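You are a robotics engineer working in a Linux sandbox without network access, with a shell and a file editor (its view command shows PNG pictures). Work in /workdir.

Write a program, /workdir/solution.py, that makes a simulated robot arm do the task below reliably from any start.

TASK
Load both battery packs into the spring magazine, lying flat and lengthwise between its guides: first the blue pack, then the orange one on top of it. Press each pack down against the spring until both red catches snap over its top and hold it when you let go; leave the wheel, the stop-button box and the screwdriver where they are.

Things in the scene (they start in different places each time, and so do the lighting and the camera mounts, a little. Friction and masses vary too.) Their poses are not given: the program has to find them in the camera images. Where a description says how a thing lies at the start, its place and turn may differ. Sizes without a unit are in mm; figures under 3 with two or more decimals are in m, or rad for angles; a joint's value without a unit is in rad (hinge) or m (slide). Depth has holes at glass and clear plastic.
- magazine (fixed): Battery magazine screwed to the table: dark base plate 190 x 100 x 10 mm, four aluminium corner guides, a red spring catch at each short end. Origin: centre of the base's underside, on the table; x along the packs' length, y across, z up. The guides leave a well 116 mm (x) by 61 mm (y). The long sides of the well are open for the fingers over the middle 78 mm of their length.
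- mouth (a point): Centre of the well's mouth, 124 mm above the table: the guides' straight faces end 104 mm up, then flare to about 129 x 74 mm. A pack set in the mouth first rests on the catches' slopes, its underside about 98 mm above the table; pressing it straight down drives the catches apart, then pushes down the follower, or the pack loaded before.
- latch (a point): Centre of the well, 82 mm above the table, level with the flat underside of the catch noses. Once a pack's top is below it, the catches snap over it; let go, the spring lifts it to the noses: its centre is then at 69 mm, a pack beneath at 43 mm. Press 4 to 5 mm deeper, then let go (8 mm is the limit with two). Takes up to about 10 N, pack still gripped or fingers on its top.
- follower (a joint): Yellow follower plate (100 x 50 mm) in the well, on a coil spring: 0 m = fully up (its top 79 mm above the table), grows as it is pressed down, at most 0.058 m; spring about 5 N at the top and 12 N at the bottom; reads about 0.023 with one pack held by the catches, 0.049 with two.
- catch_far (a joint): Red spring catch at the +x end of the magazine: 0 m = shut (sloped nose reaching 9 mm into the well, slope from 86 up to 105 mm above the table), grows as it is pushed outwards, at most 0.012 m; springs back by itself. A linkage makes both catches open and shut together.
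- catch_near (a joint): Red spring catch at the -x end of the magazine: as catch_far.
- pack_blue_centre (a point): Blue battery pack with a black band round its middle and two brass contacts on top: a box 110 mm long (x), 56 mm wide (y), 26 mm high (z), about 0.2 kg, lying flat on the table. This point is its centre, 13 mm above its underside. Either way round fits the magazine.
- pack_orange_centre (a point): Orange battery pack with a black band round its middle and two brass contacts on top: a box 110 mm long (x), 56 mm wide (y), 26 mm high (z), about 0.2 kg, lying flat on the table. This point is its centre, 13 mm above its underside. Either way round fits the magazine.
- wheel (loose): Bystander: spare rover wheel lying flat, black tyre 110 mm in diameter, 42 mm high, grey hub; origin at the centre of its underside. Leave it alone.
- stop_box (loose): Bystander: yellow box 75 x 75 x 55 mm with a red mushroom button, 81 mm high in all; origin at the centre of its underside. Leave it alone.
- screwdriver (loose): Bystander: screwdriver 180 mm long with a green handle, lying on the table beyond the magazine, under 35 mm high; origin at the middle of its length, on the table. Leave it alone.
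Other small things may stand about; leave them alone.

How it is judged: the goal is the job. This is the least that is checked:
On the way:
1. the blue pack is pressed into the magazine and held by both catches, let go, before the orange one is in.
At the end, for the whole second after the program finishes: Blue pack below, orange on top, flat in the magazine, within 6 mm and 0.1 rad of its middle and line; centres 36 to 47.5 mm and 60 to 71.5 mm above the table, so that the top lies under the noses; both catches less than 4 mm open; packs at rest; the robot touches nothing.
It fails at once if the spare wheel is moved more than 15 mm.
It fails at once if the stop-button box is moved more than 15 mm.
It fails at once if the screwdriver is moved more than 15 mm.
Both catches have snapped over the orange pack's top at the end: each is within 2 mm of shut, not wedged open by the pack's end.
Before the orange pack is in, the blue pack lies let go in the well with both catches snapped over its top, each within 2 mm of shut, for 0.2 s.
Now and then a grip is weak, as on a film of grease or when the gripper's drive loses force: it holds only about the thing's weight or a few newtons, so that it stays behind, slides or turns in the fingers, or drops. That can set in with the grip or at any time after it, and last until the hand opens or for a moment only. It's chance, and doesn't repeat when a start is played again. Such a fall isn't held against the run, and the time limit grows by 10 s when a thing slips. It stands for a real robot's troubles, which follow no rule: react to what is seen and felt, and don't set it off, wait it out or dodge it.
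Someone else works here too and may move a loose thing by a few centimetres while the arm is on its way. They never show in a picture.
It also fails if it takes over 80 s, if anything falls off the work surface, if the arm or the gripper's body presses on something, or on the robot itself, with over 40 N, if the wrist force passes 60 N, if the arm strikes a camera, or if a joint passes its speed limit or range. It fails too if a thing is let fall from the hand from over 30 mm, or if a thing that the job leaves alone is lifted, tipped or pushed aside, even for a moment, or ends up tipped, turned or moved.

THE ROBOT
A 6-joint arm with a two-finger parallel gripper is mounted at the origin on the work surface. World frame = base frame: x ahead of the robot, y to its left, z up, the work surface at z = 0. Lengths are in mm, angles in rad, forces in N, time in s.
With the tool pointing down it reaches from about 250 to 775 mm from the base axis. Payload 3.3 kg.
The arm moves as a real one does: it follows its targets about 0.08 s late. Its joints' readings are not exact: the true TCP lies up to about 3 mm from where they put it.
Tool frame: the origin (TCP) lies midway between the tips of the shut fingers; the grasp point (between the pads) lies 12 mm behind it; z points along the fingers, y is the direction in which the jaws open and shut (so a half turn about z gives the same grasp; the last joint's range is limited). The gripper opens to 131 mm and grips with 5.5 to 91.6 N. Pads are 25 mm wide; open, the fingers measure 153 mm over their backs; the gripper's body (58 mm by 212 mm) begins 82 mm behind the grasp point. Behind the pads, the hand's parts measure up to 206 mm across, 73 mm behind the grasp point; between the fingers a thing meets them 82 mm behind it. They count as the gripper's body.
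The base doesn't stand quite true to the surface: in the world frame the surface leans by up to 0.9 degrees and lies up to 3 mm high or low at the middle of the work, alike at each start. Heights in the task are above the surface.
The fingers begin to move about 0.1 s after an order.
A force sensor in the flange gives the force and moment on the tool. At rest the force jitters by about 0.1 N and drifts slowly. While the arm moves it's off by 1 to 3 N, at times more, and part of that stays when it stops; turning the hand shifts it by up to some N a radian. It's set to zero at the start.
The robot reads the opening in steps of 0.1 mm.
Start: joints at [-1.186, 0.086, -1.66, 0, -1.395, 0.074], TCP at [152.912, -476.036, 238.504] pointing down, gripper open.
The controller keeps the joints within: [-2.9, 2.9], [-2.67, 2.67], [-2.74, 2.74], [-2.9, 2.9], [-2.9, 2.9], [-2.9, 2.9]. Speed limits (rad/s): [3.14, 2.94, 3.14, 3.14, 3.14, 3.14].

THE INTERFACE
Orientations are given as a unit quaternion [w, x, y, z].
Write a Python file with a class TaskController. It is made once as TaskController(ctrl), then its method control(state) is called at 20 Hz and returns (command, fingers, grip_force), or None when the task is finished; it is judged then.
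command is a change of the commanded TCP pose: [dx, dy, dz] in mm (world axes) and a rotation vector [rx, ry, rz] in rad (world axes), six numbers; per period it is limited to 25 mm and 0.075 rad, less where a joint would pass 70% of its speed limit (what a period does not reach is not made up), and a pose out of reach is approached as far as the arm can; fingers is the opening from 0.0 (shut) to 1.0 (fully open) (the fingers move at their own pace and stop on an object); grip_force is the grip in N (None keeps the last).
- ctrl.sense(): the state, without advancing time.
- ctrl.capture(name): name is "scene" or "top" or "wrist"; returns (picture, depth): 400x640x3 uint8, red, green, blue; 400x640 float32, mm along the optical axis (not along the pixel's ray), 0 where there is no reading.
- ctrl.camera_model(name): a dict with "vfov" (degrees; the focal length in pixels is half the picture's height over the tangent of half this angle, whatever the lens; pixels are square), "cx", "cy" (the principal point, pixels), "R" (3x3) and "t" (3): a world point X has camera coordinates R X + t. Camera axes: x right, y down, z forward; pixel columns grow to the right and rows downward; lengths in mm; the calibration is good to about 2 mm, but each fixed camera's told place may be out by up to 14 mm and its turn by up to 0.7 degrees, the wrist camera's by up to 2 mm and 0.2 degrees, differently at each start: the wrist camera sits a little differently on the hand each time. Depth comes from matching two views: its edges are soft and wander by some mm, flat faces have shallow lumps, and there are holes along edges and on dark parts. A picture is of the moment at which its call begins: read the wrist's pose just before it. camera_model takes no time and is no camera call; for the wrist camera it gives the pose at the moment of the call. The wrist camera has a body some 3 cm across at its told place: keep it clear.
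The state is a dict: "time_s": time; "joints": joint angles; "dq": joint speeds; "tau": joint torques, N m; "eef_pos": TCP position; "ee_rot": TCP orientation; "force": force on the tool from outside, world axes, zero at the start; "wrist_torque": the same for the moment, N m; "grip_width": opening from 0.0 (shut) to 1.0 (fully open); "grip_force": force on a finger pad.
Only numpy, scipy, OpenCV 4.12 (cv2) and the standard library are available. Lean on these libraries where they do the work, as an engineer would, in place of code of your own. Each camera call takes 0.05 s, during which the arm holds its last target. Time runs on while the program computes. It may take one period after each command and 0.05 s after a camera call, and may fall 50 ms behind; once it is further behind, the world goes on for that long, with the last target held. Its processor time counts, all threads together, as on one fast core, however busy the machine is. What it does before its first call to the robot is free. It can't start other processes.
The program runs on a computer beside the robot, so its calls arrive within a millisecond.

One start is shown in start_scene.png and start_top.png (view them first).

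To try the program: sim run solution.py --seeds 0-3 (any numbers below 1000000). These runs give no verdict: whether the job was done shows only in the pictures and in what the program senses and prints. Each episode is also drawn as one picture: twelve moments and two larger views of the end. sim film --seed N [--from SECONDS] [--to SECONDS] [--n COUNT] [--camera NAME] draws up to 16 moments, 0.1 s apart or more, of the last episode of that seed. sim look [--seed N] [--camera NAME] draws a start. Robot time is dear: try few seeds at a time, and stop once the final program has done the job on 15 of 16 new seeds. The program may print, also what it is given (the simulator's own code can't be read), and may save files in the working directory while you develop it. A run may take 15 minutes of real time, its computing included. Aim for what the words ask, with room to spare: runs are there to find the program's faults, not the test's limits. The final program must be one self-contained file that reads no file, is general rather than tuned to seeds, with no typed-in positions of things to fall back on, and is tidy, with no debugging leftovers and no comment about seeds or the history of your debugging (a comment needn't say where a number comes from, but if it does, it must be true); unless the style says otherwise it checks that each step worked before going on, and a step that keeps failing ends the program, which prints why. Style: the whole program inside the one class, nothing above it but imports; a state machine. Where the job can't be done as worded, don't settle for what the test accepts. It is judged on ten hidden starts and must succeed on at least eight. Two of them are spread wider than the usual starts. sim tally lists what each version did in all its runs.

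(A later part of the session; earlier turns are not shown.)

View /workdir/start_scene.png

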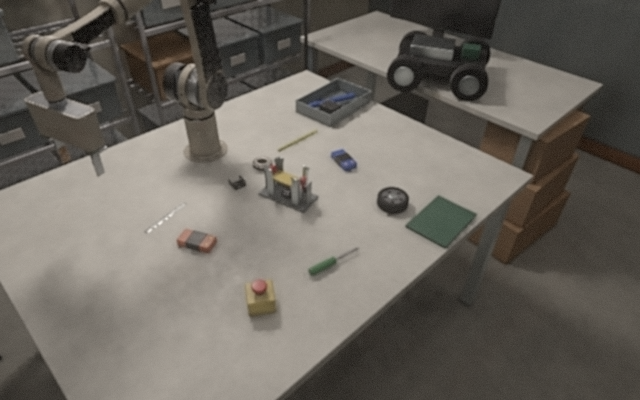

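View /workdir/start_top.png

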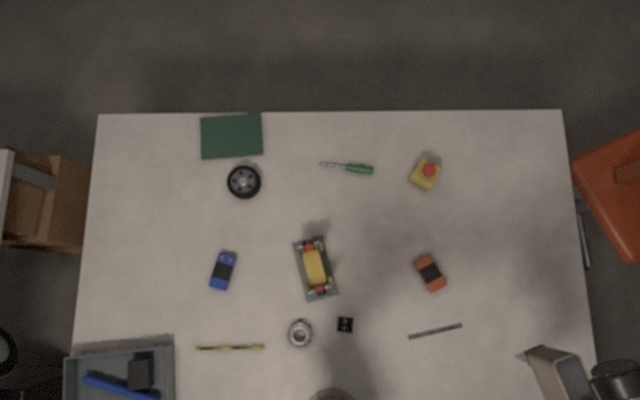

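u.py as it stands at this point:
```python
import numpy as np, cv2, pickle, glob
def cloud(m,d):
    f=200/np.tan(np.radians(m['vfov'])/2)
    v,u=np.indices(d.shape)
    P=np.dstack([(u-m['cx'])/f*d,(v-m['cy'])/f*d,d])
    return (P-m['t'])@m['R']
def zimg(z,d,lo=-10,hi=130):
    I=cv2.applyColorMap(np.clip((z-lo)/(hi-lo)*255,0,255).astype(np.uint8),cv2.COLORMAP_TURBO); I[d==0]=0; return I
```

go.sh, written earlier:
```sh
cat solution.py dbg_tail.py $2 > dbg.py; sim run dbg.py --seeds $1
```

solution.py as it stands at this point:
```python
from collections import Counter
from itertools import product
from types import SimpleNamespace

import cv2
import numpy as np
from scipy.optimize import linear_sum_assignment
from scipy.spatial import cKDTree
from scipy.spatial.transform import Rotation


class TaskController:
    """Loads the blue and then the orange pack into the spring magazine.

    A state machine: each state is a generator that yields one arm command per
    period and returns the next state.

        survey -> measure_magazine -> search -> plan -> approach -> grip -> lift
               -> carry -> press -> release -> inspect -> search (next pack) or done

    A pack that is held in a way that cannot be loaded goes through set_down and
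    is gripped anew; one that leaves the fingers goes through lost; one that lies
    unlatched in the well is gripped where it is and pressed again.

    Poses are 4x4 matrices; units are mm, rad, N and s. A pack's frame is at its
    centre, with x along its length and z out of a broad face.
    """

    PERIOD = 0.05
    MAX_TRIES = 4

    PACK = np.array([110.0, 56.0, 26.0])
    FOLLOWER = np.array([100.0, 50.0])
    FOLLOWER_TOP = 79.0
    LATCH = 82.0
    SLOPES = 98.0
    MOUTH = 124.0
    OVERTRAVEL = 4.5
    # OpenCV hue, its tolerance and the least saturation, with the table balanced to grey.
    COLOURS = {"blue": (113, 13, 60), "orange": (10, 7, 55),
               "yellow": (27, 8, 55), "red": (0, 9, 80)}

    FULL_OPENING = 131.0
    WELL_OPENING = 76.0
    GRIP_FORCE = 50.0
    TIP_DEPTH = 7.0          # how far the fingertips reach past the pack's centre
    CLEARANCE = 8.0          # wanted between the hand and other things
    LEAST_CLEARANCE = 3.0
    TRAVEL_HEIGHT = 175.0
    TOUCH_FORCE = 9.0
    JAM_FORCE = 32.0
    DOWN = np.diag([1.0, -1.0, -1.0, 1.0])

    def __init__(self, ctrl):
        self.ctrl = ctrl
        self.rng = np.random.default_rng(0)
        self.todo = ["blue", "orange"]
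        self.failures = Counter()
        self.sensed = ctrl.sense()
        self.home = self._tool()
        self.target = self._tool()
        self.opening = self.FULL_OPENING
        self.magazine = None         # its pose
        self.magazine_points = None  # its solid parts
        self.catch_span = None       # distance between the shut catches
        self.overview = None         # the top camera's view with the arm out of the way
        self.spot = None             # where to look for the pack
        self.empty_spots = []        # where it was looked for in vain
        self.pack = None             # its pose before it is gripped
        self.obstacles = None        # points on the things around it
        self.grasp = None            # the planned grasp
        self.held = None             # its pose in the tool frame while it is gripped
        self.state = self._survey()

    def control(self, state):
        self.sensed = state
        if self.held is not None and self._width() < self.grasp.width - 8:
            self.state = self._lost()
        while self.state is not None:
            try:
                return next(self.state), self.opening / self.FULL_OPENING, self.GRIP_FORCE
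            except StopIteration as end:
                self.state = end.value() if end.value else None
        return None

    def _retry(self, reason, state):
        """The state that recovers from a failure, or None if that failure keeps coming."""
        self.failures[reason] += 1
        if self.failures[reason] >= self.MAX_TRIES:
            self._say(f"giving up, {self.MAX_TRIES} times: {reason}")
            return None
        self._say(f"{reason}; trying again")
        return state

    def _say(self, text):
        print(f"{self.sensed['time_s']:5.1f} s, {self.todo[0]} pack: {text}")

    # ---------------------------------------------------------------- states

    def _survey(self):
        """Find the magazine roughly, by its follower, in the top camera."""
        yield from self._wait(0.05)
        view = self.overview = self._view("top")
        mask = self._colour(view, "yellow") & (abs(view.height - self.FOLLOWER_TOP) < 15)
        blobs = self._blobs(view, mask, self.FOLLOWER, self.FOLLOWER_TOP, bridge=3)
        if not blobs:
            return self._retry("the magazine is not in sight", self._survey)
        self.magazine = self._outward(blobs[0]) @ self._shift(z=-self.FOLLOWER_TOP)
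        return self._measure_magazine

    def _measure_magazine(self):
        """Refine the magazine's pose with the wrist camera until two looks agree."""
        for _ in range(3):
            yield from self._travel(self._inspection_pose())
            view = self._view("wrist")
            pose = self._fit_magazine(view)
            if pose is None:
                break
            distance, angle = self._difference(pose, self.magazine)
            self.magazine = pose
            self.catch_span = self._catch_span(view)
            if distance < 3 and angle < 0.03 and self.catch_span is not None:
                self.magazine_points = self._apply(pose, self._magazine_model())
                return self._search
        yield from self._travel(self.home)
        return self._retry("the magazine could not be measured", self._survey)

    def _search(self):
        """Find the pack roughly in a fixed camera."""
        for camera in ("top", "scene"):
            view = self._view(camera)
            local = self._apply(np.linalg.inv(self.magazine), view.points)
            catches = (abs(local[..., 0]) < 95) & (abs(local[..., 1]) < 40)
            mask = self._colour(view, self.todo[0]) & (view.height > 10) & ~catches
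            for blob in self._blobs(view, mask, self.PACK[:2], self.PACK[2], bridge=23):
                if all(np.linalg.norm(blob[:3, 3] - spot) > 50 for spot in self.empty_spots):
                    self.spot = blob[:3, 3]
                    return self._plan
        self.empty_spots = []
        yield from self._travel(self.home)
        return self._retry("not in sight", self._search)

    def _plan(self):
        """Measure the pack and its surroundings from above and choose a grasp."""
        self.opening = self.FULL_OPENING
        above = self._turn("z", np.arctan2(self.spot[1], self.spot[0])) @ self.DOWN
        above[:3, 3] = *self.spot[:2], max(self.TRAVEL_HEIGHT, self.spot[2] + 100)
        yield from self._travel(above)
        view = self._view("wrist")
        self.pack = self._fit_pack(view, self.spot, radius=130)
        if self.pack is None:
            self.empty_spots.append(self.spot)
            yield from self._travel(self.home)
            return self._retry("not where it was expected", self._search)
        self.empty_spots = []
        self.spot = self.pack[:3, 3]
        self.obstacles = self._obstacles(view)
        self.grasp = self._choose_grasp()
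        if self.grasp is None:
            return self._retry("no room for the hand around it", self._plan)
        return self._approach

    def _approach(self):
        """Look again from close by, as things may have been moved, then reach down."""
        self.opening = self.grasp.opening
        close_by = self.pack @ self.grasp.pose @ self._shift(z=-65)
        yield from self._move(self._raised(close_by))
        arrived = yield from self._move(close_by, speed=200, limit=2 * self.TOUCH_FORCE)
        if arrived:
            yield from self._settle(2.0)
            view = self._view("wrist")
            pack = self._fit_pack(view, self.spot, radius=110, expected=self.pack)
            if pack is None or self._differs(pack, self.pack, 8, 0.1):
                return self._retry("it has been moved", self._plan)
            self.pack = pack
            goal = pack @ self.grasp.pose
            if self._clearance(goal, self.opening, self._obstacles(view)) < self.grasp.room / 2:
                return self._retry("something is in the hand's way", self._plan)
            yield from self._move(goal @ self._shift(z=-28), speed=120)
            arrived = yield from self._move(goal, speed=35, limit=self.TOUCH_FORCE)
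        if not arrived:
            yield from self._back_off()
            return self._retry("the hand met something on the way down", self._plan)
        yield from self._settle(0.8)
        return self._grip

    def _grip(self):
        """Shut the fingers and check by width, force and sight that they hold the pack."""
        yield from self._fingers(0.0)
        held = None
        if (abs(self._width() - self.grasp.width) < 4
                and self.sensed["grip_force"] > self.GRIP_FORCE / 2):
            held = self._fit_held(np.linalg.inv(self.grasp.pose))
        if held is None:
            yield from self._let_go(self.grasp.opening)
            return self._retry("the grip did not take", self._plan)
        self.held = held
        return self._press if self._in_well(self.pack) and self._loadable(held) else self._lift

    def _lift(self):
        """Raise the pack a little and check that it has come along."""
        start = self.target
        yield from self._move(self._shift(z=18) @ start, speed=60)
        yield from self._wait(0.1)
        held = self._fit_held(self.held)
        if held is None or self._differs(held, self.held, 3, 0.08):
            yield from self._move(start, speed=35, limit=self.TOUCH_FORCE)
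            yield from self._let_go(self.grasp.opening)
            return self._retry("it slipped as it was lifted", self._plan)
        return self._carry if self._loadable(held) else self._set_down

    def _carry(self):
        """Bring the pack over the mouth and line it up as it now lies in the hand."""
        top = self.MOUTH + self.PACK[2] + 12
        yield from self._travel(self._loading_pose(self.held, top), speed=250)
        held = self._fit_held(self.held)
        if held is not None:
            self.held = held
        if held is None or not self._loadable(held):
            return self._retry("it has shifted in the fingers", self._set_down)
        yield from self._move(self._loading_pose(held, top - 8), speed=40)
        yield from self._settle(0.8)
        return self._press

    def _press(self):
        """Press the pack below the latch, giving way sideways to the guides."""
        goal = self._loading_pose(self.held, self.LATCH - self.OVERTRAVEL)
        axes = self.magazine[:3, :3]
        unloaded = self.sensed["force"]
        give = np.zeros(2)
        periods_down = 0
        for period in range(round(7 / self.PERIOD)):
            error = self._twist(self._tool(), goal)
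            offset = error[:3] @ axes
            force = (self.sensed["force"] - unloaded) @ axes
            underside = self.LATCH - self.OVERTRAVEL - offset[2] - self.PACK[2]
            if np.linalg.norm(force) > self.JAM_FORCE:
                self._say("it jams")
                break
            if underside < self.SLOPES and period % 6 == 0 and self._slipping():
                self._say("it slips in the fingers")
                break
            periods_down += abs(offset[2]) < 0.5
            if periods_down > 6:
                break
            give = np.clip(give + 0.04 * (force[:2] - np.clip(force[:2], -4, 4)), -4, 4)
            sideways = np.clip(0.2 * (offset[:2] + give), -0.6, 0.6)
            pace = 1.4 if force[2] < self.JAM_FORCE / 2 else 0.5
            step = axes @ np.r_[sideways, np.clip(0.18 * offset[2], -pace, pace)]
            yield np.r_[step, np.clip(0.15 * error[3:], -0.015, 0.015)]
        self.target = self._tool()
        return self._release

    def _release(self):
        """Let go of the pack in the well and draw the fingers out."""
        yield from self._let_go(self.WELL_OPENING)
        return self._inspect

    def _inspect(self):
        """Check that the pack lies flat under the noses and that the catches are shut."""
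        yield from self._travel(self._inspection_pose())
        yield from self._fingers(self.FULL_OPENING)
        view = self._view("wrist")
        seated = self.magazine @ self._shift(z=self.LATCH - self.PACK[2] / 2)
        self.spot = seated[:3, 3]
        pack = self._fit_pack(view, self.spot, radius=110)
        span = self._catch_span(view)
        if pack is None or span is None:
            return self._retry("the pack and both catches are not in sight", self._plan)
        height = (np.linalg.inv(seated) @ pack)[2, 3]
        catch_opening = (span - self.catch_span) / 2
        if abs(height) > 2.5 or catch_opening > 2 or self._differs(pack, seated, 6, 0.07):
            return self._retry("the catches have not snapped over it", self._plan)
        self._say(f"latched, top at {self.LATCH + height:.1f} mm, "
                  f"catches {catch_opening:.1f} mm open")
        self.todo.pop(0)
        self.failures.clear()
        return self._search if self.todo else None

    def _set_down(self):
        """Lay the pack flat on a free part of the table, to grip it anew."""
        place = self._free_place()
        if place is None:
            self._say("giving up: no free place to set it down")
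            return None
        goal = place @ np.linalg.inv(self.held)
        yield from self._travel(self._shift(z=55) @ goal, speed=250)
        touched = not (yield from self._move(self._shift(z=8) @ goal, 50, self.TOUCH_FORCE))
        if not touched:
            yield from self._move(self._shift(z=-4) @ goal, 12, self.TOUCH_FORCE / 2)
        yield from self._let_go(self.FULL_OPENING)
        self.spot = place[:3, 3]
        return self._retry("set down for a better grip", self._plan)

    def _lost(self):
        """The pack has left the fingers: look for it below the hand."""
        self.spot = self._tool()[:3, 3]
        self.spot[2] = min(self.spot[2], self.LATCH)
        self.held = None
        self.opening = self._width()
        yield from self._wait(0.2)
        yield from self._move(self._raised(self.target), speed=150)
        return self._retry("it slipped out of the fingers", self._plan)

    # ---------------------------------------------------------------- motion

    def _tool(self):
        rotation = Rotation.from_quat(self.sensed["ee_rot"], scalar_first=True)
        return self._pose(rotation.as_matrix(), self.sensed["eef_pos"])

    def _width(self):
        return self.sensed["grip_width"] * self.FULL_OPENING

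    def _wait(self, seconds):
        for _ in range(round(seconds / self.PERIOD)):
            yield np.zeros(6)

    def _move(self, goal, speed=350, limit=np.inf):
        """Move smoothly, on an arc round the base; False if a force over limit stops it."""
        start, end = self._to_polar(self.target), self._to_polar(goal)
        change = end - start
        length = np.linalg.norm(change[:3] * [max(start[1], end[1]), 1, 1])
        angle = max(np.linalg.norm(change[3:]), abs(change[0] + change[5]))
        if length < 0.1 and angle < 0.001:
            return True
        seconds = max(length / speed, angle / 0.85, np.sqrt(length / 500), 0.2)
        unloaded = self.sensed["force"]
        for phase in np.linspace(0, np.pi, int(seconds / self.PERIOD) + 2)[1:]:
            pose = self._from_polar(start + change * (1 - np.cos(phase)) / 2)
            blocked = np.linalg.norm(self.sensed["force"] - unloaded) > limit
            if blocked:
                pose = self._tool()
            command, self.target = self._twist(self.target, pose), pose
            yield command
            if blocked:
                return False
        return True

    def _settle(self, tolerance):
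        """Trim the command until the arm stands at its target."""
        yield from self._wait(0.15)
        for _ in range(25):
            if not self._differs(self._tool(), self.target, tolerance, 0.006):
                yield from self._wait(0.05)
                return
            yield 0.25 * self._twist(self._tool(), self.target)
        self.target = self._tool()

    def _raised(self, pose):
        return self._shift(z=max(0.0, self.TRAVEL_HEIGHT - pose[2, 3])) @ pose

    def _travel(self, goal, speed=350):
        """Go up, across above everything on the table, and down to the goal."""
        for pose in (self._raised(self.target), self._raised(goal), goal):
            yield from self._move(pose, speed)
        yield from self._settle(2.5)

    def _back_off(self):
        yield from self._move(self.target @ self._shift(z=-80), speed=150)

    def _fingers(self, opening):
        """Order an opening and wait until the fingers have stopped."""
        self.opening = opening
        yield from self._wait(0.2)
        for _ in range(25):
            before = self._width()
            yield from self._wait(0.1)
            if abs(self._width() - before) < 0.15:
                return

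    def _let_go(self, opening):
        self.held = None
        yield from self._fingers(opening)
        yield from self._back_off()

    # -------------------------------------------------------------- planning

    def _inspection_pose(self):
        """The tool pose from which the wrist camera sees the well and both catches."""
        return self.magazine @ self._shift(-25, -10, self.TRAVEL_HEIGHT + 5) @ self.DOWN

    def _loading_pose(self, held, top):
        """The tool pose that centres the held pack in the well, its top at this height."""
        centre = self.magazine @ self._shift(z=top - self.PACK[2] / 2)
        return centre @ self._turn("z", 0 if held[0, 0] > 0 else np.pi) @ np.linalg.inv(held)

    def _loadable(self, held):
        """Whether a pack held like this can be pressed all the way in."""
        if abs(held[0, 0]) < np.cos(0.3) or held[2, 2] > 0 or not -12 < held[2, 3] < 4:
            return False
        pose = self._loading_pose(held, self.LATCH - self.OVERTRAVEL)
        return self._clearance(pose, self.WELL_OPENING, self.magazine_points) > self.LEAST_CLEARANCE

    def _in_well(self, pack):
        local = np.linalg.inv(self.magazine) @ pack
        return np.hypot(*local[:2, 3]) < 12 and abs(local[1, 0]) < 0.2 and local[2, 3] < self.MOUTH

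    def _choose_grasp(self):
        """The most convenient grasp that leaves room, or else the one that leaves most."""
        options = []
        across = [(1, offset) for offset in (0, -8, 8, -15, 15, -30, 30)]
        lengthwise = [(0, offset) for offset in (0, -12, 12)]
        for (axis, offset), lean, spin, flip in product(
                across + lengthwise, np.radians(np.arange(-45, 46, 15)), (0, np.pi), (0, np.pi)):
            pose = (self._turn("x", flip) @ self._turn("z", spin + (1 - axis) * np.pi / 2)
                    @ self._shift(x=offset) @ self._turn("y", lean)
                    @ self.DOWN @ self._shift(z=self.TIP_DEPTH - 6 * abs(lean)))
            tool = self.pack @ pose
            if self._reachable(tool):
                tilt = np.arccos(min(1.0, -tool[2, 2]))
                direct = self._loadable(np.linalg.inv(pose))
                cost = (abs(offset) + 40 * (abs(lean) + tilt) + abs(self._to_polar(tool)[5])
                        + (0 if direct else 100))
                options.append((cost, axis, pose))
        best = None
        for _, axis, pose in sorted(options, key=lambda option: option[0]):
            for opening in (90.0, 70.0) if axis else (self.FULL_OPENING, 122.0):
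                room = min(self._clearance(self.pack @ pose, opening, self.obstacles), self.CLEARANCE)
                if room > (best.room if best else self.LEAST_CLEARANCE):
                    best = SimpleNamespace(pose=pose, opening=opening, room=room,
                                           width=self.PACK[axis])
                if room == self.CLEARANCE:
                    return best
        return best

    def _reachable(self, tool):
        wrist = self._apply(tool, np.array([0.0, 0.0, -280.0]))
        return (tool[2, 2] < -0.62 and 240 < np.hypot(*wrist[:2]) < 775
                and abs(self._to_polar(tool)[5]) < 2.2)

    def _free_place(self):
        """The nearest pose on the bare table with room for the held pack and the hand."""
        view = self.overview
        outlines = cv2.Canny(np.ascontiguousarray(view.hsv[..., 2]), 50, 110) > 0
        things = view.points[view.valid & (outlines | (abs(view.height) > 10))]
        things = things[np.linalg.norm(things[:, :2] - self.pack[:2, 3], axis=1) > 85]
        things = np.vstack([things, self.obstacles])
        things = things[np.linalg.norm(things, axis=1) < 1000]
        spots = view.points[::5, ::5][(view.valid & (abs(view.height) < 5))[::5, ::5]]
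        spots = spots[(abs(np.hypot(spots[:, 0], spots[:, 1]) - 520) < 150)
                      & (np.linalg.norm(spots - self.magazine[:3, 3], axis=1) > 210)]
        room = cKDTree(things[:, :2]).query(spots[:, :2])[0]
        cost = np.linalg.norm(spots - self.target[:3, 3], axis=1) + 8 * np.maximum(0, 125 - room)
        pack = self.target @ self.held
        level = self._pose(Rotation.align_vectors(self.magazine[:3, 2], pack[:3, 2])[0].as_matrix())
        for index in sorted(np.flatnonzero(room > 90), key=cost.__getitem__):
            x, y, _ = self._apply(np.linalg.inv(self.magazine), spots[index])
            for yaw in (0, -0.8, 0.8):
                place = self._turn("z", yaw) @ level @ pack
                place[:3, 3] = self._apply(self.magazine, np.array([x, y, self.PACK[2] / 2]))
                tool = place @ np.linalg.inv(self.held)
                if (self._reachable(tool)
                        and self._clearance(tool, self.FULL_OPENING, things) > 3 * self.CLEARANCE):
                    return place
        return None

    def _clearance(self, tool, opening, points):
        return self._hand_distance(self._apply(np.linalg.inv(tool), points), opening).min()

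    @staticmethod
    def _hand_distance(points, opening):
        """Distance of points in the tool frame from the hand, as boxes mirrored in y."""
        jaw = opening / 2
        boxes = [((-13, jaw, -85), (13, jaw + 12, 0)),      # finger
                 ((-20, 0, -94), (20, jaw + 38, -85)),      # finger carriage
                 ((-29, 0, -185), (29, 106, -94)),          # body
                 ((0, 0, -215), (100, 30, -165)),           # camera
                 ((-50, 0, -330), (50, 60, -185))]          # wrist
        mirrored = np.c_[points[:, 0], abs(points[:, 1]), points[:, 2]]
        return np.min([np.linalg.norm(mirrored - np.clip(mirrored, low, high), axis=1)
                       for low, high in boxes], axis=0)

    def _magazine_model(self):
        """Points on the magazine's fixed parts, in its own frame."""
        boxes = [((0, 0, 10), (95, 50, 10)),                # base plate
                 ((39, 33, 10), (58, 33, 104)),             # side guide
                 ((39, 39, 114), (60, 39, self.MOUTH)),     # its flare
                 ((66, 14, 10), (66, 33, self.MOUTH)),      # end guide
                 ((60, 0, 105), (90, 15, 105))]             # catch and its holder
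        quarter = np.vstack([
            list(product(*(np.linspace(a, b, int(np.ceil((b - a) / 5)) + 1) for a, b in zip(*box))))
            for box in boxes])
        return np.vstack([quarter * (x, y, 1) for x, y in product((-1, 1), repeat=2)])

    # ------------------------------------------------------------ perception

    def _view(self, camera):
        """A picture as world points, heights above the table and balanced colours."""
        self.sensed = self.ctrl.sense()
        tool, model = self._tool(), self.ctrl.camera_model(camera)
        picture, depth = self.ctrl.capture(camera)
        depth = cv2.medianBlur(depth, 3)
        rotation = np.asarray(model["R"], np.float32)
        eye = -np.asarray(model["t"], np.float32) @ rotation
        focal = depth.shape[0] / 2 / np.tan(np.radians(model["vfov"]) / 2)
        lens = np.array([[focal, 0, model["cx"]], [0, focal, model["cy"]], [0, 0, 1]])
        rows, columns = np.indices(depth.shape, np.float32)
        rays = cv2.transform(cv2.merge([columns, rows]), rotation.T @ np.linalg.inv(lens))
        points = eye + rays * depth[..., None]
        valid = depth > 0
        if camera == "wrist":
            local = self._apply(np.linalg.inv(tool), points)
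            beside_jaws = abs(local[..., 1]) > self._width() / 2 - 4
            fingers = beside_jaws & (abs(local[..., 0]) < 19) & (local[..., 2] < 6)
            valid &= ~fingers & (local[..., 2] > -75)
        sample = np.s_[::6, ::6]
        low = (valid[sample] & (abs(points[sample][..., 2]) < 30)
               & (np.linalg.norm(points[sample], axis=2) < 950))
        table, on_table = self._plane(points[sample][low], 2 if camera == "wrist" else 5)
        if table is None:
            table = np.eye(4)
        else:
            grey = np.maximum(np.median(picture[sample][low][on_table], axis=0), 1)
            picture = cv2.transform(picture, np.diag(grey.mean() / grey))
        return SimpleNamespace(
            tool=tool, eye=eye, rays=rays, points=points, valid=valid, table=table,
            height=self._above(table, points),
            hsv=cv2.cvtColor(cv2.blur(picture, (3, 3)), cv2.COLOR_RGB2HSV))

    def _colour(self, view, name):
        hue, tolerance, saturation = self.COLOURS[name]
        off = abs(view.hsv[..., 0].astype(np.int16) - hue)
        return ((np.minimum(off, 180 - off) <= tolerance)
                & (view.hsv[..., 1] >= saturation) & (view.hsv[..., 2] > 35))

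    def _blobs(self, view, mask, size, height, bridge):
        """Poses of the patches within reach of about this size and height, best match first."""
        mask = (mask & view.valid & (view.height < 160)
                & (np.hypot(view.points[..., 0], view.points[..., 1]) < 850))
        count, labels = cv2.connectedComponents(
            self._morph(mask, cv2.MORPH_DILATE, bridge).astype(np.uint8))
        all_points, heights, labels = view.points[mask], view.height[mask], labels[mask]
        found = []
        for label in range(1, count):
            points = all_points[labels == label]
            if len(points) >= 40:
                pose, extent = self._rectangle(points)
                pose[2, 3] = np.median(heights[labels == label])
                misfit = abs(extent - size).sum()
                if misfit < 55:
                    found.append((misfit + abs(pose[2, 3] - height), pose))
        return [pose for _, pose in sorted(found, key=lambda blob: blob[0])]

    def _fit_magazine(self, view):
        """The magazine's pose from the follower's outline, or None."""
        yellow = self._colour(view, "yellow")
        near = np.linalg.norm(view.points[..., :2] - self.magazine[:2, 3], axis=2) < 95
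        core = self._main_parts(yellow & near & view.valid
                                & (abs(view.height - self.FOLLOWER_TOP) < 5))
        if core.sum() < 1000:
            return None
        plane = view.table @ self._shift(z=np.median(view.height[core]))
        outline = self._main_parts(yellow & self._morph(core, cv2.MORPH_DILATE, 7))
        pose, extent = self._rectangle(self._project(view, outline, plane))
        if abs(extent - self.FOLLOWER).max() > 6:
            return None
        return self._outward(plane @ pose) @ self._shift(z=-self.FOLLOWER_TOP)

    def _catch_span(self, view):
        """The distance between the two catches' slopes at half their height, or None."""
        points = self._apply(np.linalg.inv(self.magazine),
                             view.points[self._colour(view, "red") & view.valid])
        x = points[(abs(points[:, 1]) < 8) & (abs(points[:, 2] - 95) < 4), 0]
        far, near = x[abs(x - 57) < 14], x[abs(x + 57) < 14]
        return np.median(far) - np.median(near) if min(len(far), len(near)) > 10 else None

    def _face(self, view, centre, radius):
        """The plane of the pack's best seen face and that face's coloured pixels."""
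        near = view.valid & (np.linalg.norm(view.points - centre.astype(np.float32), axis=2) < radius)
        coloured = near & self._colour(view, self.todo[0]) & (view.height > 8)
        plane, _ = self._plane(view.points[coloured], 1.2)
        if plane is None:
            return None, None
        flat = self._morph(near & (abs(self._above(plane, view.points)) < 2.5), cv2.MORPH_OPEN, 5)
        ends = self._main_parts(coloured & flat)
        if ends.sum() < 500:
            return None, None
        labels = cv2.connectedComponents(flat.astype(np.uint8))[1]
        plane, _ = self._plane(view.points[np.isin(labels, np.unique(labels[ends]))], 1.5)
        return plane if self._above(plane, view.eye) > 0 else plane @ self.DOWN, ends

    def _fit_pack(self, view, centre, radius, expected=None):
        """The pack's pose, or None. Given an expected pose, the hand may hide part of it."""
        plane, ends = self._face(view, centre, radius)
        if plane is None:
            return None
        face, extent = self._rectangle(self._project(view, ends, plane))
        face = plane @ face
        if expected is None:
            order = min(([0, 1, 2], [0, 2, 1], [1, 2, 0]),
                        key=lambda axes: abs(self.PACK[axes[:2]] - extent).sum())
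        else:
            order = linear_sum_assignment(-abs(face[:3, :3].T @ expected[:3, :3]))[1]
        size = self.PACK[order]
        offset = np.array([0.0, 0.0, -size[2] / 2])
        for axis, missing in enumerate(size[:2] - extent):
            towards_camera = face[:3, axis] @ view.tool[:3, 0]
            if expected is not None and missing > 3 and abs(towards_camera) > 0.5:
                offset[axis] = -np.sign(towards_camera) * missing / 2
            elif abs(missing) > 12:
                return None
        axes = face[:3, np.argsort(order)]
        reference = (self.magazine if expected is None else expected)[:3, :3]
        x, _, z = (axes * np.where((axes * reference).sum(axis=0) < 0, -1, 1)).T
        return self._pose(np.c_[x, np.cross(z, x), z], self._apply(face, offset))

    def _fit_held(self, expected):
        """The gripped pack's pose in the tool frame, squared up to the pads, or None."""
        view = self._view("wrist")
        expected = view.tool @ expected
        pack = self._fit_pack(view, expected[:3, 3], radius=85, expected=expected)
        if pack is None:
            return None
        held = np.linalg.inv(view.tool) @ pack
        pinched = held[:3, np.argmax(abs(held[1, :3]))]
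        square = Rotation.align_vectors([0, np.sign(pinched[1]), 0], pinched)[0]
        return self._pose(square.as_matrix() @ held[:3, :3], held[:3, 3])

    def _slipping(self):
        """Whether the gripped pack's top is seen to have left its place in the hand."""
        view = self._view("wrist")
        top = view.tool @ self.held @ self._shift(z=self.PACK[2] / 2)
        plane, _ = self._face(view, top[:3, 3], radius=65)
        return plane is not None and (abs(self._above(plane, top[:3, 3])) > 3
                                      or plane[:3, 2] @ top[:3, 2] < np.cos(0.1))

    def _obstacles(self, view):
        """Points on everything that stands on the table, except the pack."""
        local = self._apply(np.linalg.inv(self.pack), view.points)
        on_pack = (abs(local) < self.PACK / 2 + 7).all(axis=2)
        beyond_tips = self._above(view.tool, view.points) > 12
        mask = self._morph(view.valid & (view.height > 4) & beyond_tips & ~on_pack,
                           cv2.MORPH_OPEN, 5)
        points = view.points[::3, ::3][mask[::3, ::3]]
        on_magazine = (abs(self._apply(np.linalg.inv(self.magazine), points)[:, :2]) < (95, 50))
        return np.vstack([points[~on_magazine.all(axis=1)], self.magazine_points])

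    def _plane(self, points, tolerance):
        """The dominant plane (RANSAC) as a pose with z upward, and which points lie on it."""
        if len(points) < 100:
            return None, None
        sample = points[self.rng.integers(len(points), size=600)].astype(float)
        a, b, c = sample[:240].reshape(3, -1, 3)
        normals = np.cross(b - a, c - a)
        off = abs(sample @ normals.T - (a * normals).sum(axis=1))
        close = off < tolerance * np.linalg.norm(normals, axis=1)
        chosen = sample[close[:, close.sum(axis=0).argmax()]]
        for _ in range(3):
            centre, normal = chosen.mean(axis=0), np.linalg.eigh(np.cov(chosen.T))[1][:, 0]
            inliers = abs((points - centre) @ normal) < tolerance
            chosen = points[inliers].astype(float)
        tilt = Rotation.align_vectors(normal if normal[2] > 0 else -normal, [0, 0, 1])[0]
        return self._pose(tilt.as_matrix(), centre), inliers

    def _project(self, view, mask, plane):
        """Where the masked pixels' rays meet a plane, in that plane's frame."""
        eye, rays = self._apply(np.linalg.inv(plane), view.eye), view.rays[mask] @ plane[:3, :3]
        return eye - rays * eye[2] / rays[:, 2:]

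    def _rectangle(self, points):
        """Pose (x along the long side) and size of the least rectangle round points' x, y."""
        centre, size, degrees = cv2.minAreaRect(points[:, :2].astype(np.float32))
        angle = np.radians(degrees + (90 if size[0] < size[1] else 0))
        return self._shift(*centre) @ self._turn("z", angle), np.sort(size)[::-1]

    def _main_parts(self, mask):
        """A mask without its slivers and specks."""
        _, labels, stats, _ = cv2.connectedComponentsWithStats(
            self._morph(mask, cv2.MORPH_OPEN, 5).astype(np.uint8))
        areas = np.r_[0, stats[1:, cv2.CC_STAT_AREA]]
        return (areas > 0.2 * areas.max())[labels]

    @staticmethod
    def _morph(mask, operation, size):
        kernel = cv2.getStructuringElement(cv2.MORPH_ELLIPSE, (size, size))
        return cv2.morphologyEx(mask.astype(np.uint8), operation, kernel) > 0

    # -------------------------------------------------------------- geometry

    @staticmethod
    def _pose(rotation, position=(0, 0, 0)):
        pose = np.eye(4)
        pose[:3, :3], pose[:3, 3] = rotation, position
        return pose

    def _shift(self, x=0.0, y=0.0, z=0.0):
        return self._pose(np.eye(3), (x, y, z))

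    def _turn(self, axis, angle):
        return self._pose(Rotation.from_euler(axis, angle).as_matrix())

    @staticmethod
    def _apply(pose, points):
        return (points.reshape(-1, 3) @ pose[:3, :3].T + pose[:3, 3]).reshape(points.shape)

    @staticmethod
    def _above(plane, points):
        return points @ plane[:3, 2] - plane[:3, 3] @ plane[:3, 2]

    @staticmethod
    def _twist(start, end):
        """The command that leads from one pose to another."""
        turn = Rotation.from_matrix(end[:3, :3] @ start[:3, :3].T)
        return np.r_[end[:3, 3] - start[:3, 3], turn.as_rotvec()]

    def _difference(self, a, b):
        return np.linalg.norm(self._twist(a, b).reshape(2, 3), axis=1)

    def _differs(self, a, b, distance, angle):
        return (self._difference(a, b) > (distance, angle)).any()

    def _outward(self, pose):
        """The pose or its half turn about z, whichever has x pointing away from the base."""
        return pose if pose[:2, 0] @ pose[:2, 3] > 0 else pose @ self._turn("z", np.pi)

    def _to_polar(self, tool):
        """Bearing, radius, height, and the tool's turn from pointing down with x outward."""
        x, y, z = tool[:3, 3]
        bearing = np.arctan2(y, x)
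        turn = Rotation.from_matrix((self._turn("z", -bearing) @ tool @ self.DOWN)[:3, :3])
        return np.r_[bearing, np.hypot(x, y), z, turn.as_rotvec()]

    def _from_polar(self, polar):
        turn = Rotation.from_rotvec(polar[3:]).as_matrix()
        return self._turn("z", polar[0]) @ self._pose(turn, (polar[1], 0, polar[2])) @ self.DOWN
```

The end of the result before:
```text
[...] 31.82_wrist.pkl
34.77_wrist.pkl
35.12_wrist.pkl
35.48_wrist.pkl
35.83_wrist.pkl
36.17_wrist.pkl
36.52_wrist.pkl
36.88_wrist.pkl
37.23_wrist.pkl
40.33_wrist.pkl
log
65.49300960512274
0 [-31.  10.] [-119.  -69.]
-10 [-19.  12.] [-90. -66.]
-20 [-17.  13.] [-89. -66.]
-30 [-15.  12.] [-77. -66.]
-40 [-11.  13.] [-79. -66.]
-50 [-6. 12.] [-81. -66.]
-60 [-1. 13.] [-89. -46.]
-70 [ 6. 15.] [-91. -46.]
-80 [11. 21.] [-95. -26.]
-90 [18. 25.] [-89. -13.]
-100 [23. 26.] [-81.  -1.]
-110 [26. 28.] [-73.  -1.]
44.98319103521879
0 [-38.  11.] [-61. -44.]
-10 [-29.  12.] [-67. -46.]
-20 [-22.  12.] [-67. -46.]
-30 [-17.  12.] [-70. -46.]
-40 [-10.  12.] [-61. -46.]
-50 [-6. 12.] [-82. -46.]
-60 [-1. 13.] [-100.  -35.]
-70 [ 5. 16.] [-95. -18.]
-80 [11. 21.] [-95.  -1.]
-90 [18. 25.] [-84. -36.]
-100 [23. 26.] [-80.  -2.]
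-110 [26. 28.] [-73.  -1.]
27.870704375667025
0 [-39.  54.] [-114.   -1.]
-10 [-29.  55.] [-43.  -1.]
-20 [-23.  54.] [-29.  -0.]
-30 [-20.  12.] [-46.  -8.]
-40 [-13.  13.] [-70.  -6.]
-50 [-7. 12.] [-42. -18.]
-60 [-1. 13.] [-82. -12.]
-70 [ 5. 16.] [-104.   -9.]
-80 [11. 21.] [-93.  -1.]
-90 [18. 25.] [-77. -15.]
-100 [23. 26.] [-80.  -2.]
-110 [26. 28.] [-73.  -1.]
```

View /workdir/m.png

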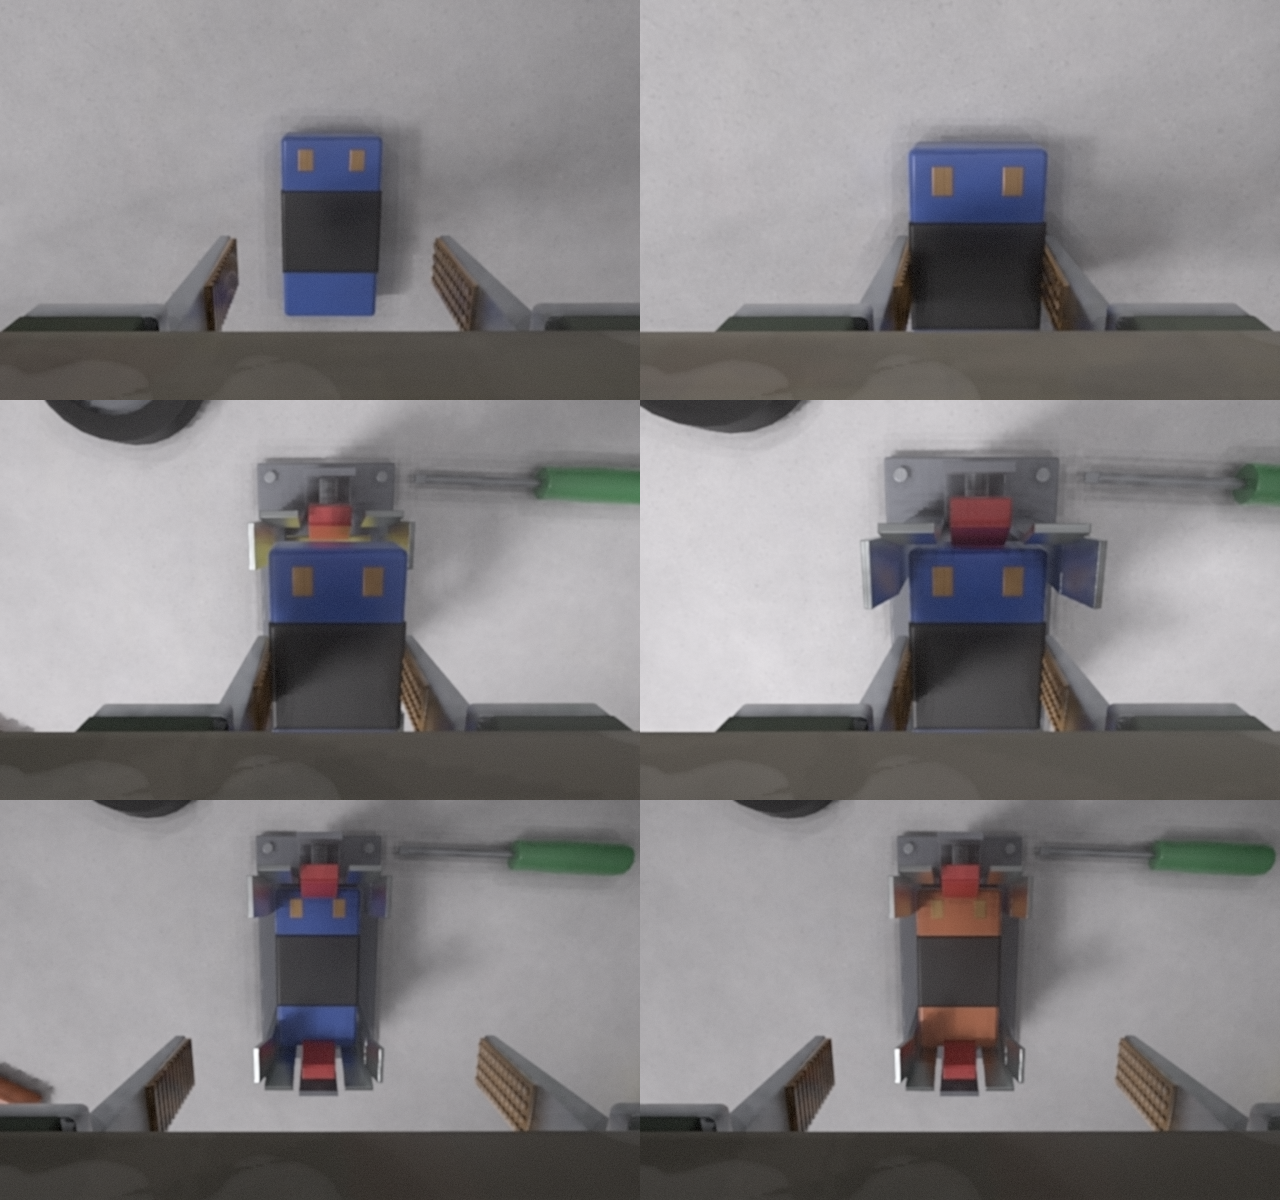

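```bash
cd /workdir; cat > ed.py <<'E'
def edit(*pairs):
    s=open('solution.py').read()
    for a,b in pairs:
        assert s.count(a)==1,(s.count(a),a)
        s=s.replace(a,b)
    open('solution.py','w').write(s)
E
python3 - <<'E'
from ed import edit
edit(
("# where to look for the pack","# the rough pose at which to look for the pack"),
("""                    self.spot = blob[:3, 3]
                    return self._plan
        self.empty_spots = []
        yield from self._travel(self.home)
        return self._retry("not in sight", self._search)
""","""                    self.spot = blob
                    return self._plan
        self.empty_spots = []
        if self._differs(self.target, self.home, 20, 0.2):
            yield from self._travel(self.home)
            return self._retry("not in sight past the arm", self._search)
        self.spot = self._seated_pose()
        return self._retry("not in sight on the table", self._plan)
"""),
("""        above = self._turn("z", np.arctan2(self.spot[1], self.spot[0])) @ self.DOWN
        above[:3, 3] = *self.spot[:2], max(self.TRAVEL_HEIGHT, self.spot[2] + 100)
        yield from self._travel(above)
        view = self._view("wrist")
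        self.pack = self._fit_pack(view, self.spot, radius=130)
        if self.pack is None:
            self.empty_spots.append(self.spot)
            yield from self._travel(self.home)
""","""        heading, centre = self._outward(self.spot)[:2, 0], self.spot[:3, 3]
        above = self._shift(*centre) @ self._turn("z", np.arctan2(heading[1], heading[0]))
        yield from self._travel(self._raised(above @ self._shift(z=100) @ self.DOWN))
        view = self._view("wrist")
        self.pack = self._fit_pack(view, centre, radius=180)
        if self.pack is None:
            self.empty_spots.append(centre)
"""),
("self.spot = self.pack[:3, 3]","self.spot = self.pack"),
("self._settle(2.0)","self._settle()"),
("self._settle(2.5)","self._settle()"),
("self._fit_pack(view, self.spot, radius=110, expected","self._fit_pack(view, self.pack[:3, 3], radius=110, expected"),
("""        yield from self._settle(0.8)
        return self._grip""","""        yield from self._wait(0.1)
        return self._grip"""),
("""        yield from self._move(self._loading_pose(held, top - 8), speed=40)
        yield from self._settle(0.8)
""","""        yield from self._move(self._loading_pose(held, top - 8), speed=40)
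        yield from self._settle()
"""),
("""        seated = self.magazine @ self._shift(z=self.LATCH - self.PACK[2] / 2)
        self.spot = seated[:3, 3]
        pack = self._fit_pack(view, self.spot, radius=110)""","""        seated = self.spot = self._seated_pose()
        pack = self._fit_pack(view, seated[:3, 3], radius=110)"""),
("self.spot = place[:3, 3]","self.spot = place"),
("""        self.spot = self._tool()[:3, 3]
        self.spot[2] = min(self.spot[2], self.LATCH)
""","""        self.spot = self._tool() @ self.DOWN
        self.spot[2, 3] = min(self.spot[2, 3], self.LATCH)
"""),
("def _settle(self, tolerance)","def _settle(self)"),
("self.target, tolerance, 0.006)","self.target, 3.5, 0.015)"),
("""    def _loading_pose(self""","""    def _seated_pose(self):
        \"\"\"The pose of a pack that is held by the catches.\"\"\"
        return self.magazine @ self._shift(z=self.LATCH - self.PACK[2] / 2)

    def _loading_pose(self"""),
("""            yield np.r_[step, np.clip(0.15 * error[3:], -0.015, 0.015)]
        self.target = self._tool()
""","""            turn = Rotation.from_rotvec(np.clip(self._twist(self.target, goal)[3:], -0.015, 0.015))
            yield self._command(self._pose(turn.as_matrix() @ self.target[:3, :3],
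                                           self.target[:3, 3] + step))
"""),
("""            error = self._twist(self._tool(), goal)
            offset = error[:3] @ axes
""","""            offset = (goal[:3, 3] - self.sensed["eef_pos"]) @ axes
"""),
("""            pose = self._from_polar(start + change * (1 - np.cos(phase)) / 2)
            blocked = np.linalg.norm(self.sensed["force"] - unloaded) > limit
            if blocked:
                pose = self._tool()
            command, self.target = self._twist(self.target, pose), pose
            yield command
            if blocked:
                return False
""","""            if np.linalg.norm(self.sensed["force"] - unloaded) > limit:
                yield self._command(self._tool())
                return False
            yield self._command(self._from_polar(start + change * (1 - np.cos(phase)) / 2))
"""),
("""    def _wait(self""","""    def _command(self, pose):
        command, self.target = self._twist(self.target, pose), pose
        return command

    def _wait(self"""),
("""        yield from self._travel(self._inspection_pose())
        yield from self._fingers(self.FULL_OPENING)
""","""        self.opening = self.FULL_OPENING
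        yield from self._travel(self._inspection_pose())
"""),
("""        yield from self._move(self.target @ self._shift(z=-80), speed=150)""",
"""        yield from self._move(self.target @ self._shift(z=-90), speed=170)"""),
)
from u import *
from scipy.spatial.transform import Rotation as R
m,i,d,s=pickle.load(open('d/r72522317159/10.94_wrist.pkl','rb'));P=(cloud(m,d)-s['eef_pos'])@R.from_quat(s['ee_rot'],scalar_first=True).as_matrix()
for v in (309,314,324):print([P[v,u].round().tolist() for u in (110,160,220,240,470,560)])
E
sh go.sh 10,11,13
```

```text
[[23.0, -63.0, -87.0], [24.0, -50.0, -88.0], [24.0, -34.0, -88.0], [12.0, -33.0, -68.0], [23.0, 29.0, -87.0], [23.0, 52.0, -87.0]]
[[23.0, -62.0, -90.0], [24.0, -49.0, -91.0], [24.0, -34.0, -91.0], [12.0, -33.0, -71.0], [22.0, 29.0, -88.0], [24.0, 50.0, -91.0]]
[[24.0, -59.0, -95.0], [23.0, -47.0, -94.0], [21.0, -34.0, -91.0], [12.0, -32.0, -75.0], [19.0, 29.0, -88.0], [24.0, 47.0, -96.0]]
seed 10: ran (24.05 s, 0.7 s of it while the program computed)
  peaks (forces smoothed over 0.04 s; joint_speed as a share of its limit): {'wrist_N': 1.77, 'joint_speed': 0.31}
  printed:
    d/r34592971586
     mag (array([543.21, -61.94,  -2.09]), array([ -0.08,   0.24, -20.48]))
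     mag (array([542.43, -61.98,  -2.12]), array([ -0.09,   0.24, -20.93]))
     mag (array([542.5 , -61.91,  -2.13]), array([ -0.08,   0.23, -20.85]))
      6.3 s, blue pack: the magazine could not be measured; trying again
     mag (array([542.88, -62.1 ,  -2.04]), array([ -0.07,   0.24, -20.62]))
     mag (array([543.19, -62.05,  -2.11]), array([ -0.09,   0.23, -20.64]))
     mag (array([542.79, -61.73,  -2.15]), array([ -0.09,   0.22, -20.71]))
     11.8 s, blue pack: the magazine could not be measured; trying again
     mag (array([542.84, -62.  ,  -2.06]), array([ -0.08,   0.25, -21.03]))
     mag (array([542.66, -61.87,  -2.12]), array([ -0.08,   0.24, -20.96]))
     mag (array([542.88, -61.95,  -2.11]), array([ -0.08,   0.24, -20.95]))
     17.3 s, blue pack: the magazine could not be measured; trying again
     mag (array([542.86, -62.02,  -2.06]), array([ -0.08,   0.24, -20.65]))
     mag (array([543.23, -62.1 ,  -2.15]), array([ -0.08,   0.24, -20.67]))
     mag (array([542.55, -62.02,  -2.12]), array([ -0.08,   0.23, -20.66]))
     22.8 s, blue pack: giving up, 4 times: the magazine could not be measured
    _survey@0.0 _measure_magazine@0.1 _survey@6.3 _measure_magazine@6.4 _survey@11.8 _measure_magazine@11.8 _survey@17.3 _measure_magazine@17.4 None@22.8
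seed 11: ran (14.48 s, 1.18 s of it while the program computed)
  peaks (forces smoothed over 0.04 s; joint_speed as a share of its limit): {'wrist_N': 3.06, 'joint_speed': 0.4}
  printed:
    d/r34593161411
     mag (array([569.17, -72.26,  -0.63]), array([ -0.34,   0.3 , -27.65]))
     mag (array([569.03, -72.1 ,  -0.57]), array([ -0.33,   0.31, -27.68]))
     pack [425.05 259.54  10.62] [0.01 0.   1.  ] grasp (array([ 0.,  0., -7.]), array([ 0.,  0., -1.]), 90.0, 8.0)
      6.1 s, blue pack: something is in the hand's way; trying again
     pack [425.96 258.15  10.72] [0.01 0.   1.  ] grasp (array([-1.41,  0.  , -5.24]), array([-0.26,  0.  , -0.97]), 90.0, 8.0)
      8.4 s, blue pack: something is in the hand's way; trying again
     pack [425.44 258.62  10.75] [0.01 0.01 1.  ] grasp (array([-1.41,  0.  , -5.24]), array([-0.26,  0.  , -0.97]), 90.0, 8.0)
     10.8 s, blue pack: something is in the hand's way; trying again
     pack [424.97 258.91  10.72] [0.01 0.01 1.  ] grasp (array([-1.41,  0.  , -5.24]), array([-0.26,  0.  , -0.97]), 90.0, 8.0)
     13.1 s, blue pack: giving up, 4 times: something is in the hand's way
    _survey@0.0 _measure_magazine@0.1 _plan@3.4 _approach@5.0 _plan@6.1 _approach@7.2 _plan@8.4 _approach@9.6 _plan@10.8 _approach@11.9 None@13.1
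seed 13: ran (37.0 s, 1.1 s of it while the program computed)
  peaks (forces smoothed over 0.04 s; joint_speed as a share of its limit): {'wrist_N': 11.57, 'joint_speed': 0.63}; upsets: ['pack_blue was moved 32 mm at 1.8 s']
  printed:
    d/r34861936362
     mag (array([553.29, -61.48,   1.23]), array([ -0.26,   0.17, -14.32]))
     mag (array([552.92, -61.95,   1.24]), array([ -0.27,   0.17, -14.7 ]))
     pack [ 513.67 -225.38   15.87] [0.   0.01 1.  ] grasp (array([ 0.,  0., -7.]), array([ 0.,  0., -1.]), 90.0, 8.0)
     held 7.5 (array([-2.05,  0.82, -6.87]), 0.009) w 55.7 f 50.0
     held 8.0 (array([-2.43,  0.74, -6.88]), 0.009) w 55.7 f 50.0
     held 9.8 (array([-2.46,  0.52, -6.86]), 0.009) w 55.7 f 50.0
     press |F|max [ 7.2   3.   10.71] end [2.03 1.28 8.49]
     15.9 s, blue pack: latched, top at 82.2 mm, catches -0.3 mm open
     pack [437.62 209.31  12.84] [0.01 0.   1.  ] grasp (array([ 0.,  0., -7.]), array([ 0.,  0., -1.]), 90.0, 8.0)
     19.7 s, orange pack: something is in the hand's way; trying again
     pack [437.91 209.24  12.8 ] [ 0.01 -0.    1.  ] grasp (array([ 1.41, -0.  , -5.24]), array([ 0.26, -0.  , -0.97]), 90.0, 8.0)
     held 23.7 (array([-1.65,  0.61, -5.36]), -0.25) w 55.7 f 50.0
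     held 24.1 (array([-1.45,  0.28, -5.45]), -0.25) w 55.7 f 50.0
     held 27.6 (array([-1.59,  0.83, -5.35]), -0.252) w 55.7 f 50.0
     press |F|max [ 8.3   2.48 10.43] end [-0.92 -0.2   7.97]
     35.6 s, orange pack: latched, top at 82.2 mm, catches -0.1 mm open
    _survey@0.0 _measure_magazine@0.1 _plan@3.4 _approach@4.5 _grip@7.1 _lift@7.5 _carry@8.0 _press@10.4 _release@14.2 _inspect@15.2 _plan@15.9 _approach@18.6 _plan@19.7 _approach@20.8 _grip@23.3 _lift@23.7 _carry@24.1 _press@28.1 _release@33.7 _inspect@34.8 None@35.6
seed 10 drawn, picture: /workdir/pics/film_6_10.png
seed 11 drawn, picture: /workdir/pics/film_6_11.png
seed 13 drawn, picture: /workdir/pics/film_6_13.png
3 run
```

```bash
cd /workdir; cat >> u.py <<'E'
np.set_printoptions(precision=2,suppress=True,linewidth=170)
class Fake:
    def __init__(s,f): s.m,s.i,s.d,s.s=pickle.load(open(f,'rb'))
    def sense(s): return s.s
    def camera_model(s,n): return s.m
    def capture(s,n): return s.i,s.d
def load(f):
    import solution,os
    c=solution.TaskController(Fake(f))
    try:
        c.magazine=pickle.load(open(os.path.dirname(f)+'/log','rb'))[1]; c.magazine_points=c._apply(c.magazine,c._magazine_model())
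    except FileNotFoundError: pass
    return c,c._view(f.split('_')[-1][:-4])
E
python3 - <<'E'
from u import *
rows=[]
f=sorted(glob.glob('d/r34592971586/*wrist.pkl'))[1];c,v=load(f)
L=c._apply(np.linalg.inv(c.magazine),v.points)
for sg in (1,-1):
  k=(abs(L[...,1])<8)&(abs(L[...,2]-95)<4)&(abs(L[...,0]-57*sg)<14)&v.valid;print(k.sum(),np.percentile(v.hsv[k],[10,50,90],axis=0))
rows.append(np.hstack([c.ctrl.i[...,::-1],zimg(v.height,v.valid)]))
for f in sorted(glob.glob('d/r34593161411/*wrist.pkl'))[3:5]:
  c,v=load(f);c.pack=c._fit_pack(v,np.array([425,259,10.]),130);o=c._obstacles(v)[:-len(c.magazine_points)]
  T=c._apply(np.linalg.inv(v.tool),o);print(T[np.hypot(*T[:,:2].T)<110])
  rows.append(np.hstack([c.ctrl.i[...,::-1],zimg(v.height,v.valid)]))
cv2.imwrite('m.png',np.vstack(rows))
E
```

View /workdir/m.png

```text
186 [[  6.  112.5  90. ]
 [  7.  153.  143. ]
 [177.5 155.  146. ]]
247 [[ 10. 161.  87.]
 [ 10. 165.  89.]
 [ 11. 169.  92.]]
[[-10.9   66.01  57.4 ]
 [  3.26  52.77  15.12]]
[[-20.13 -82.85  60.66]
 [-16.6  -79.02  47.3 ]
 [-16.11  74.06  14.52]
 [-17.94  74.36  14.83]
 [-29.53 -75.55  30.85]
 [-36.69  87.73  45.31]]
```

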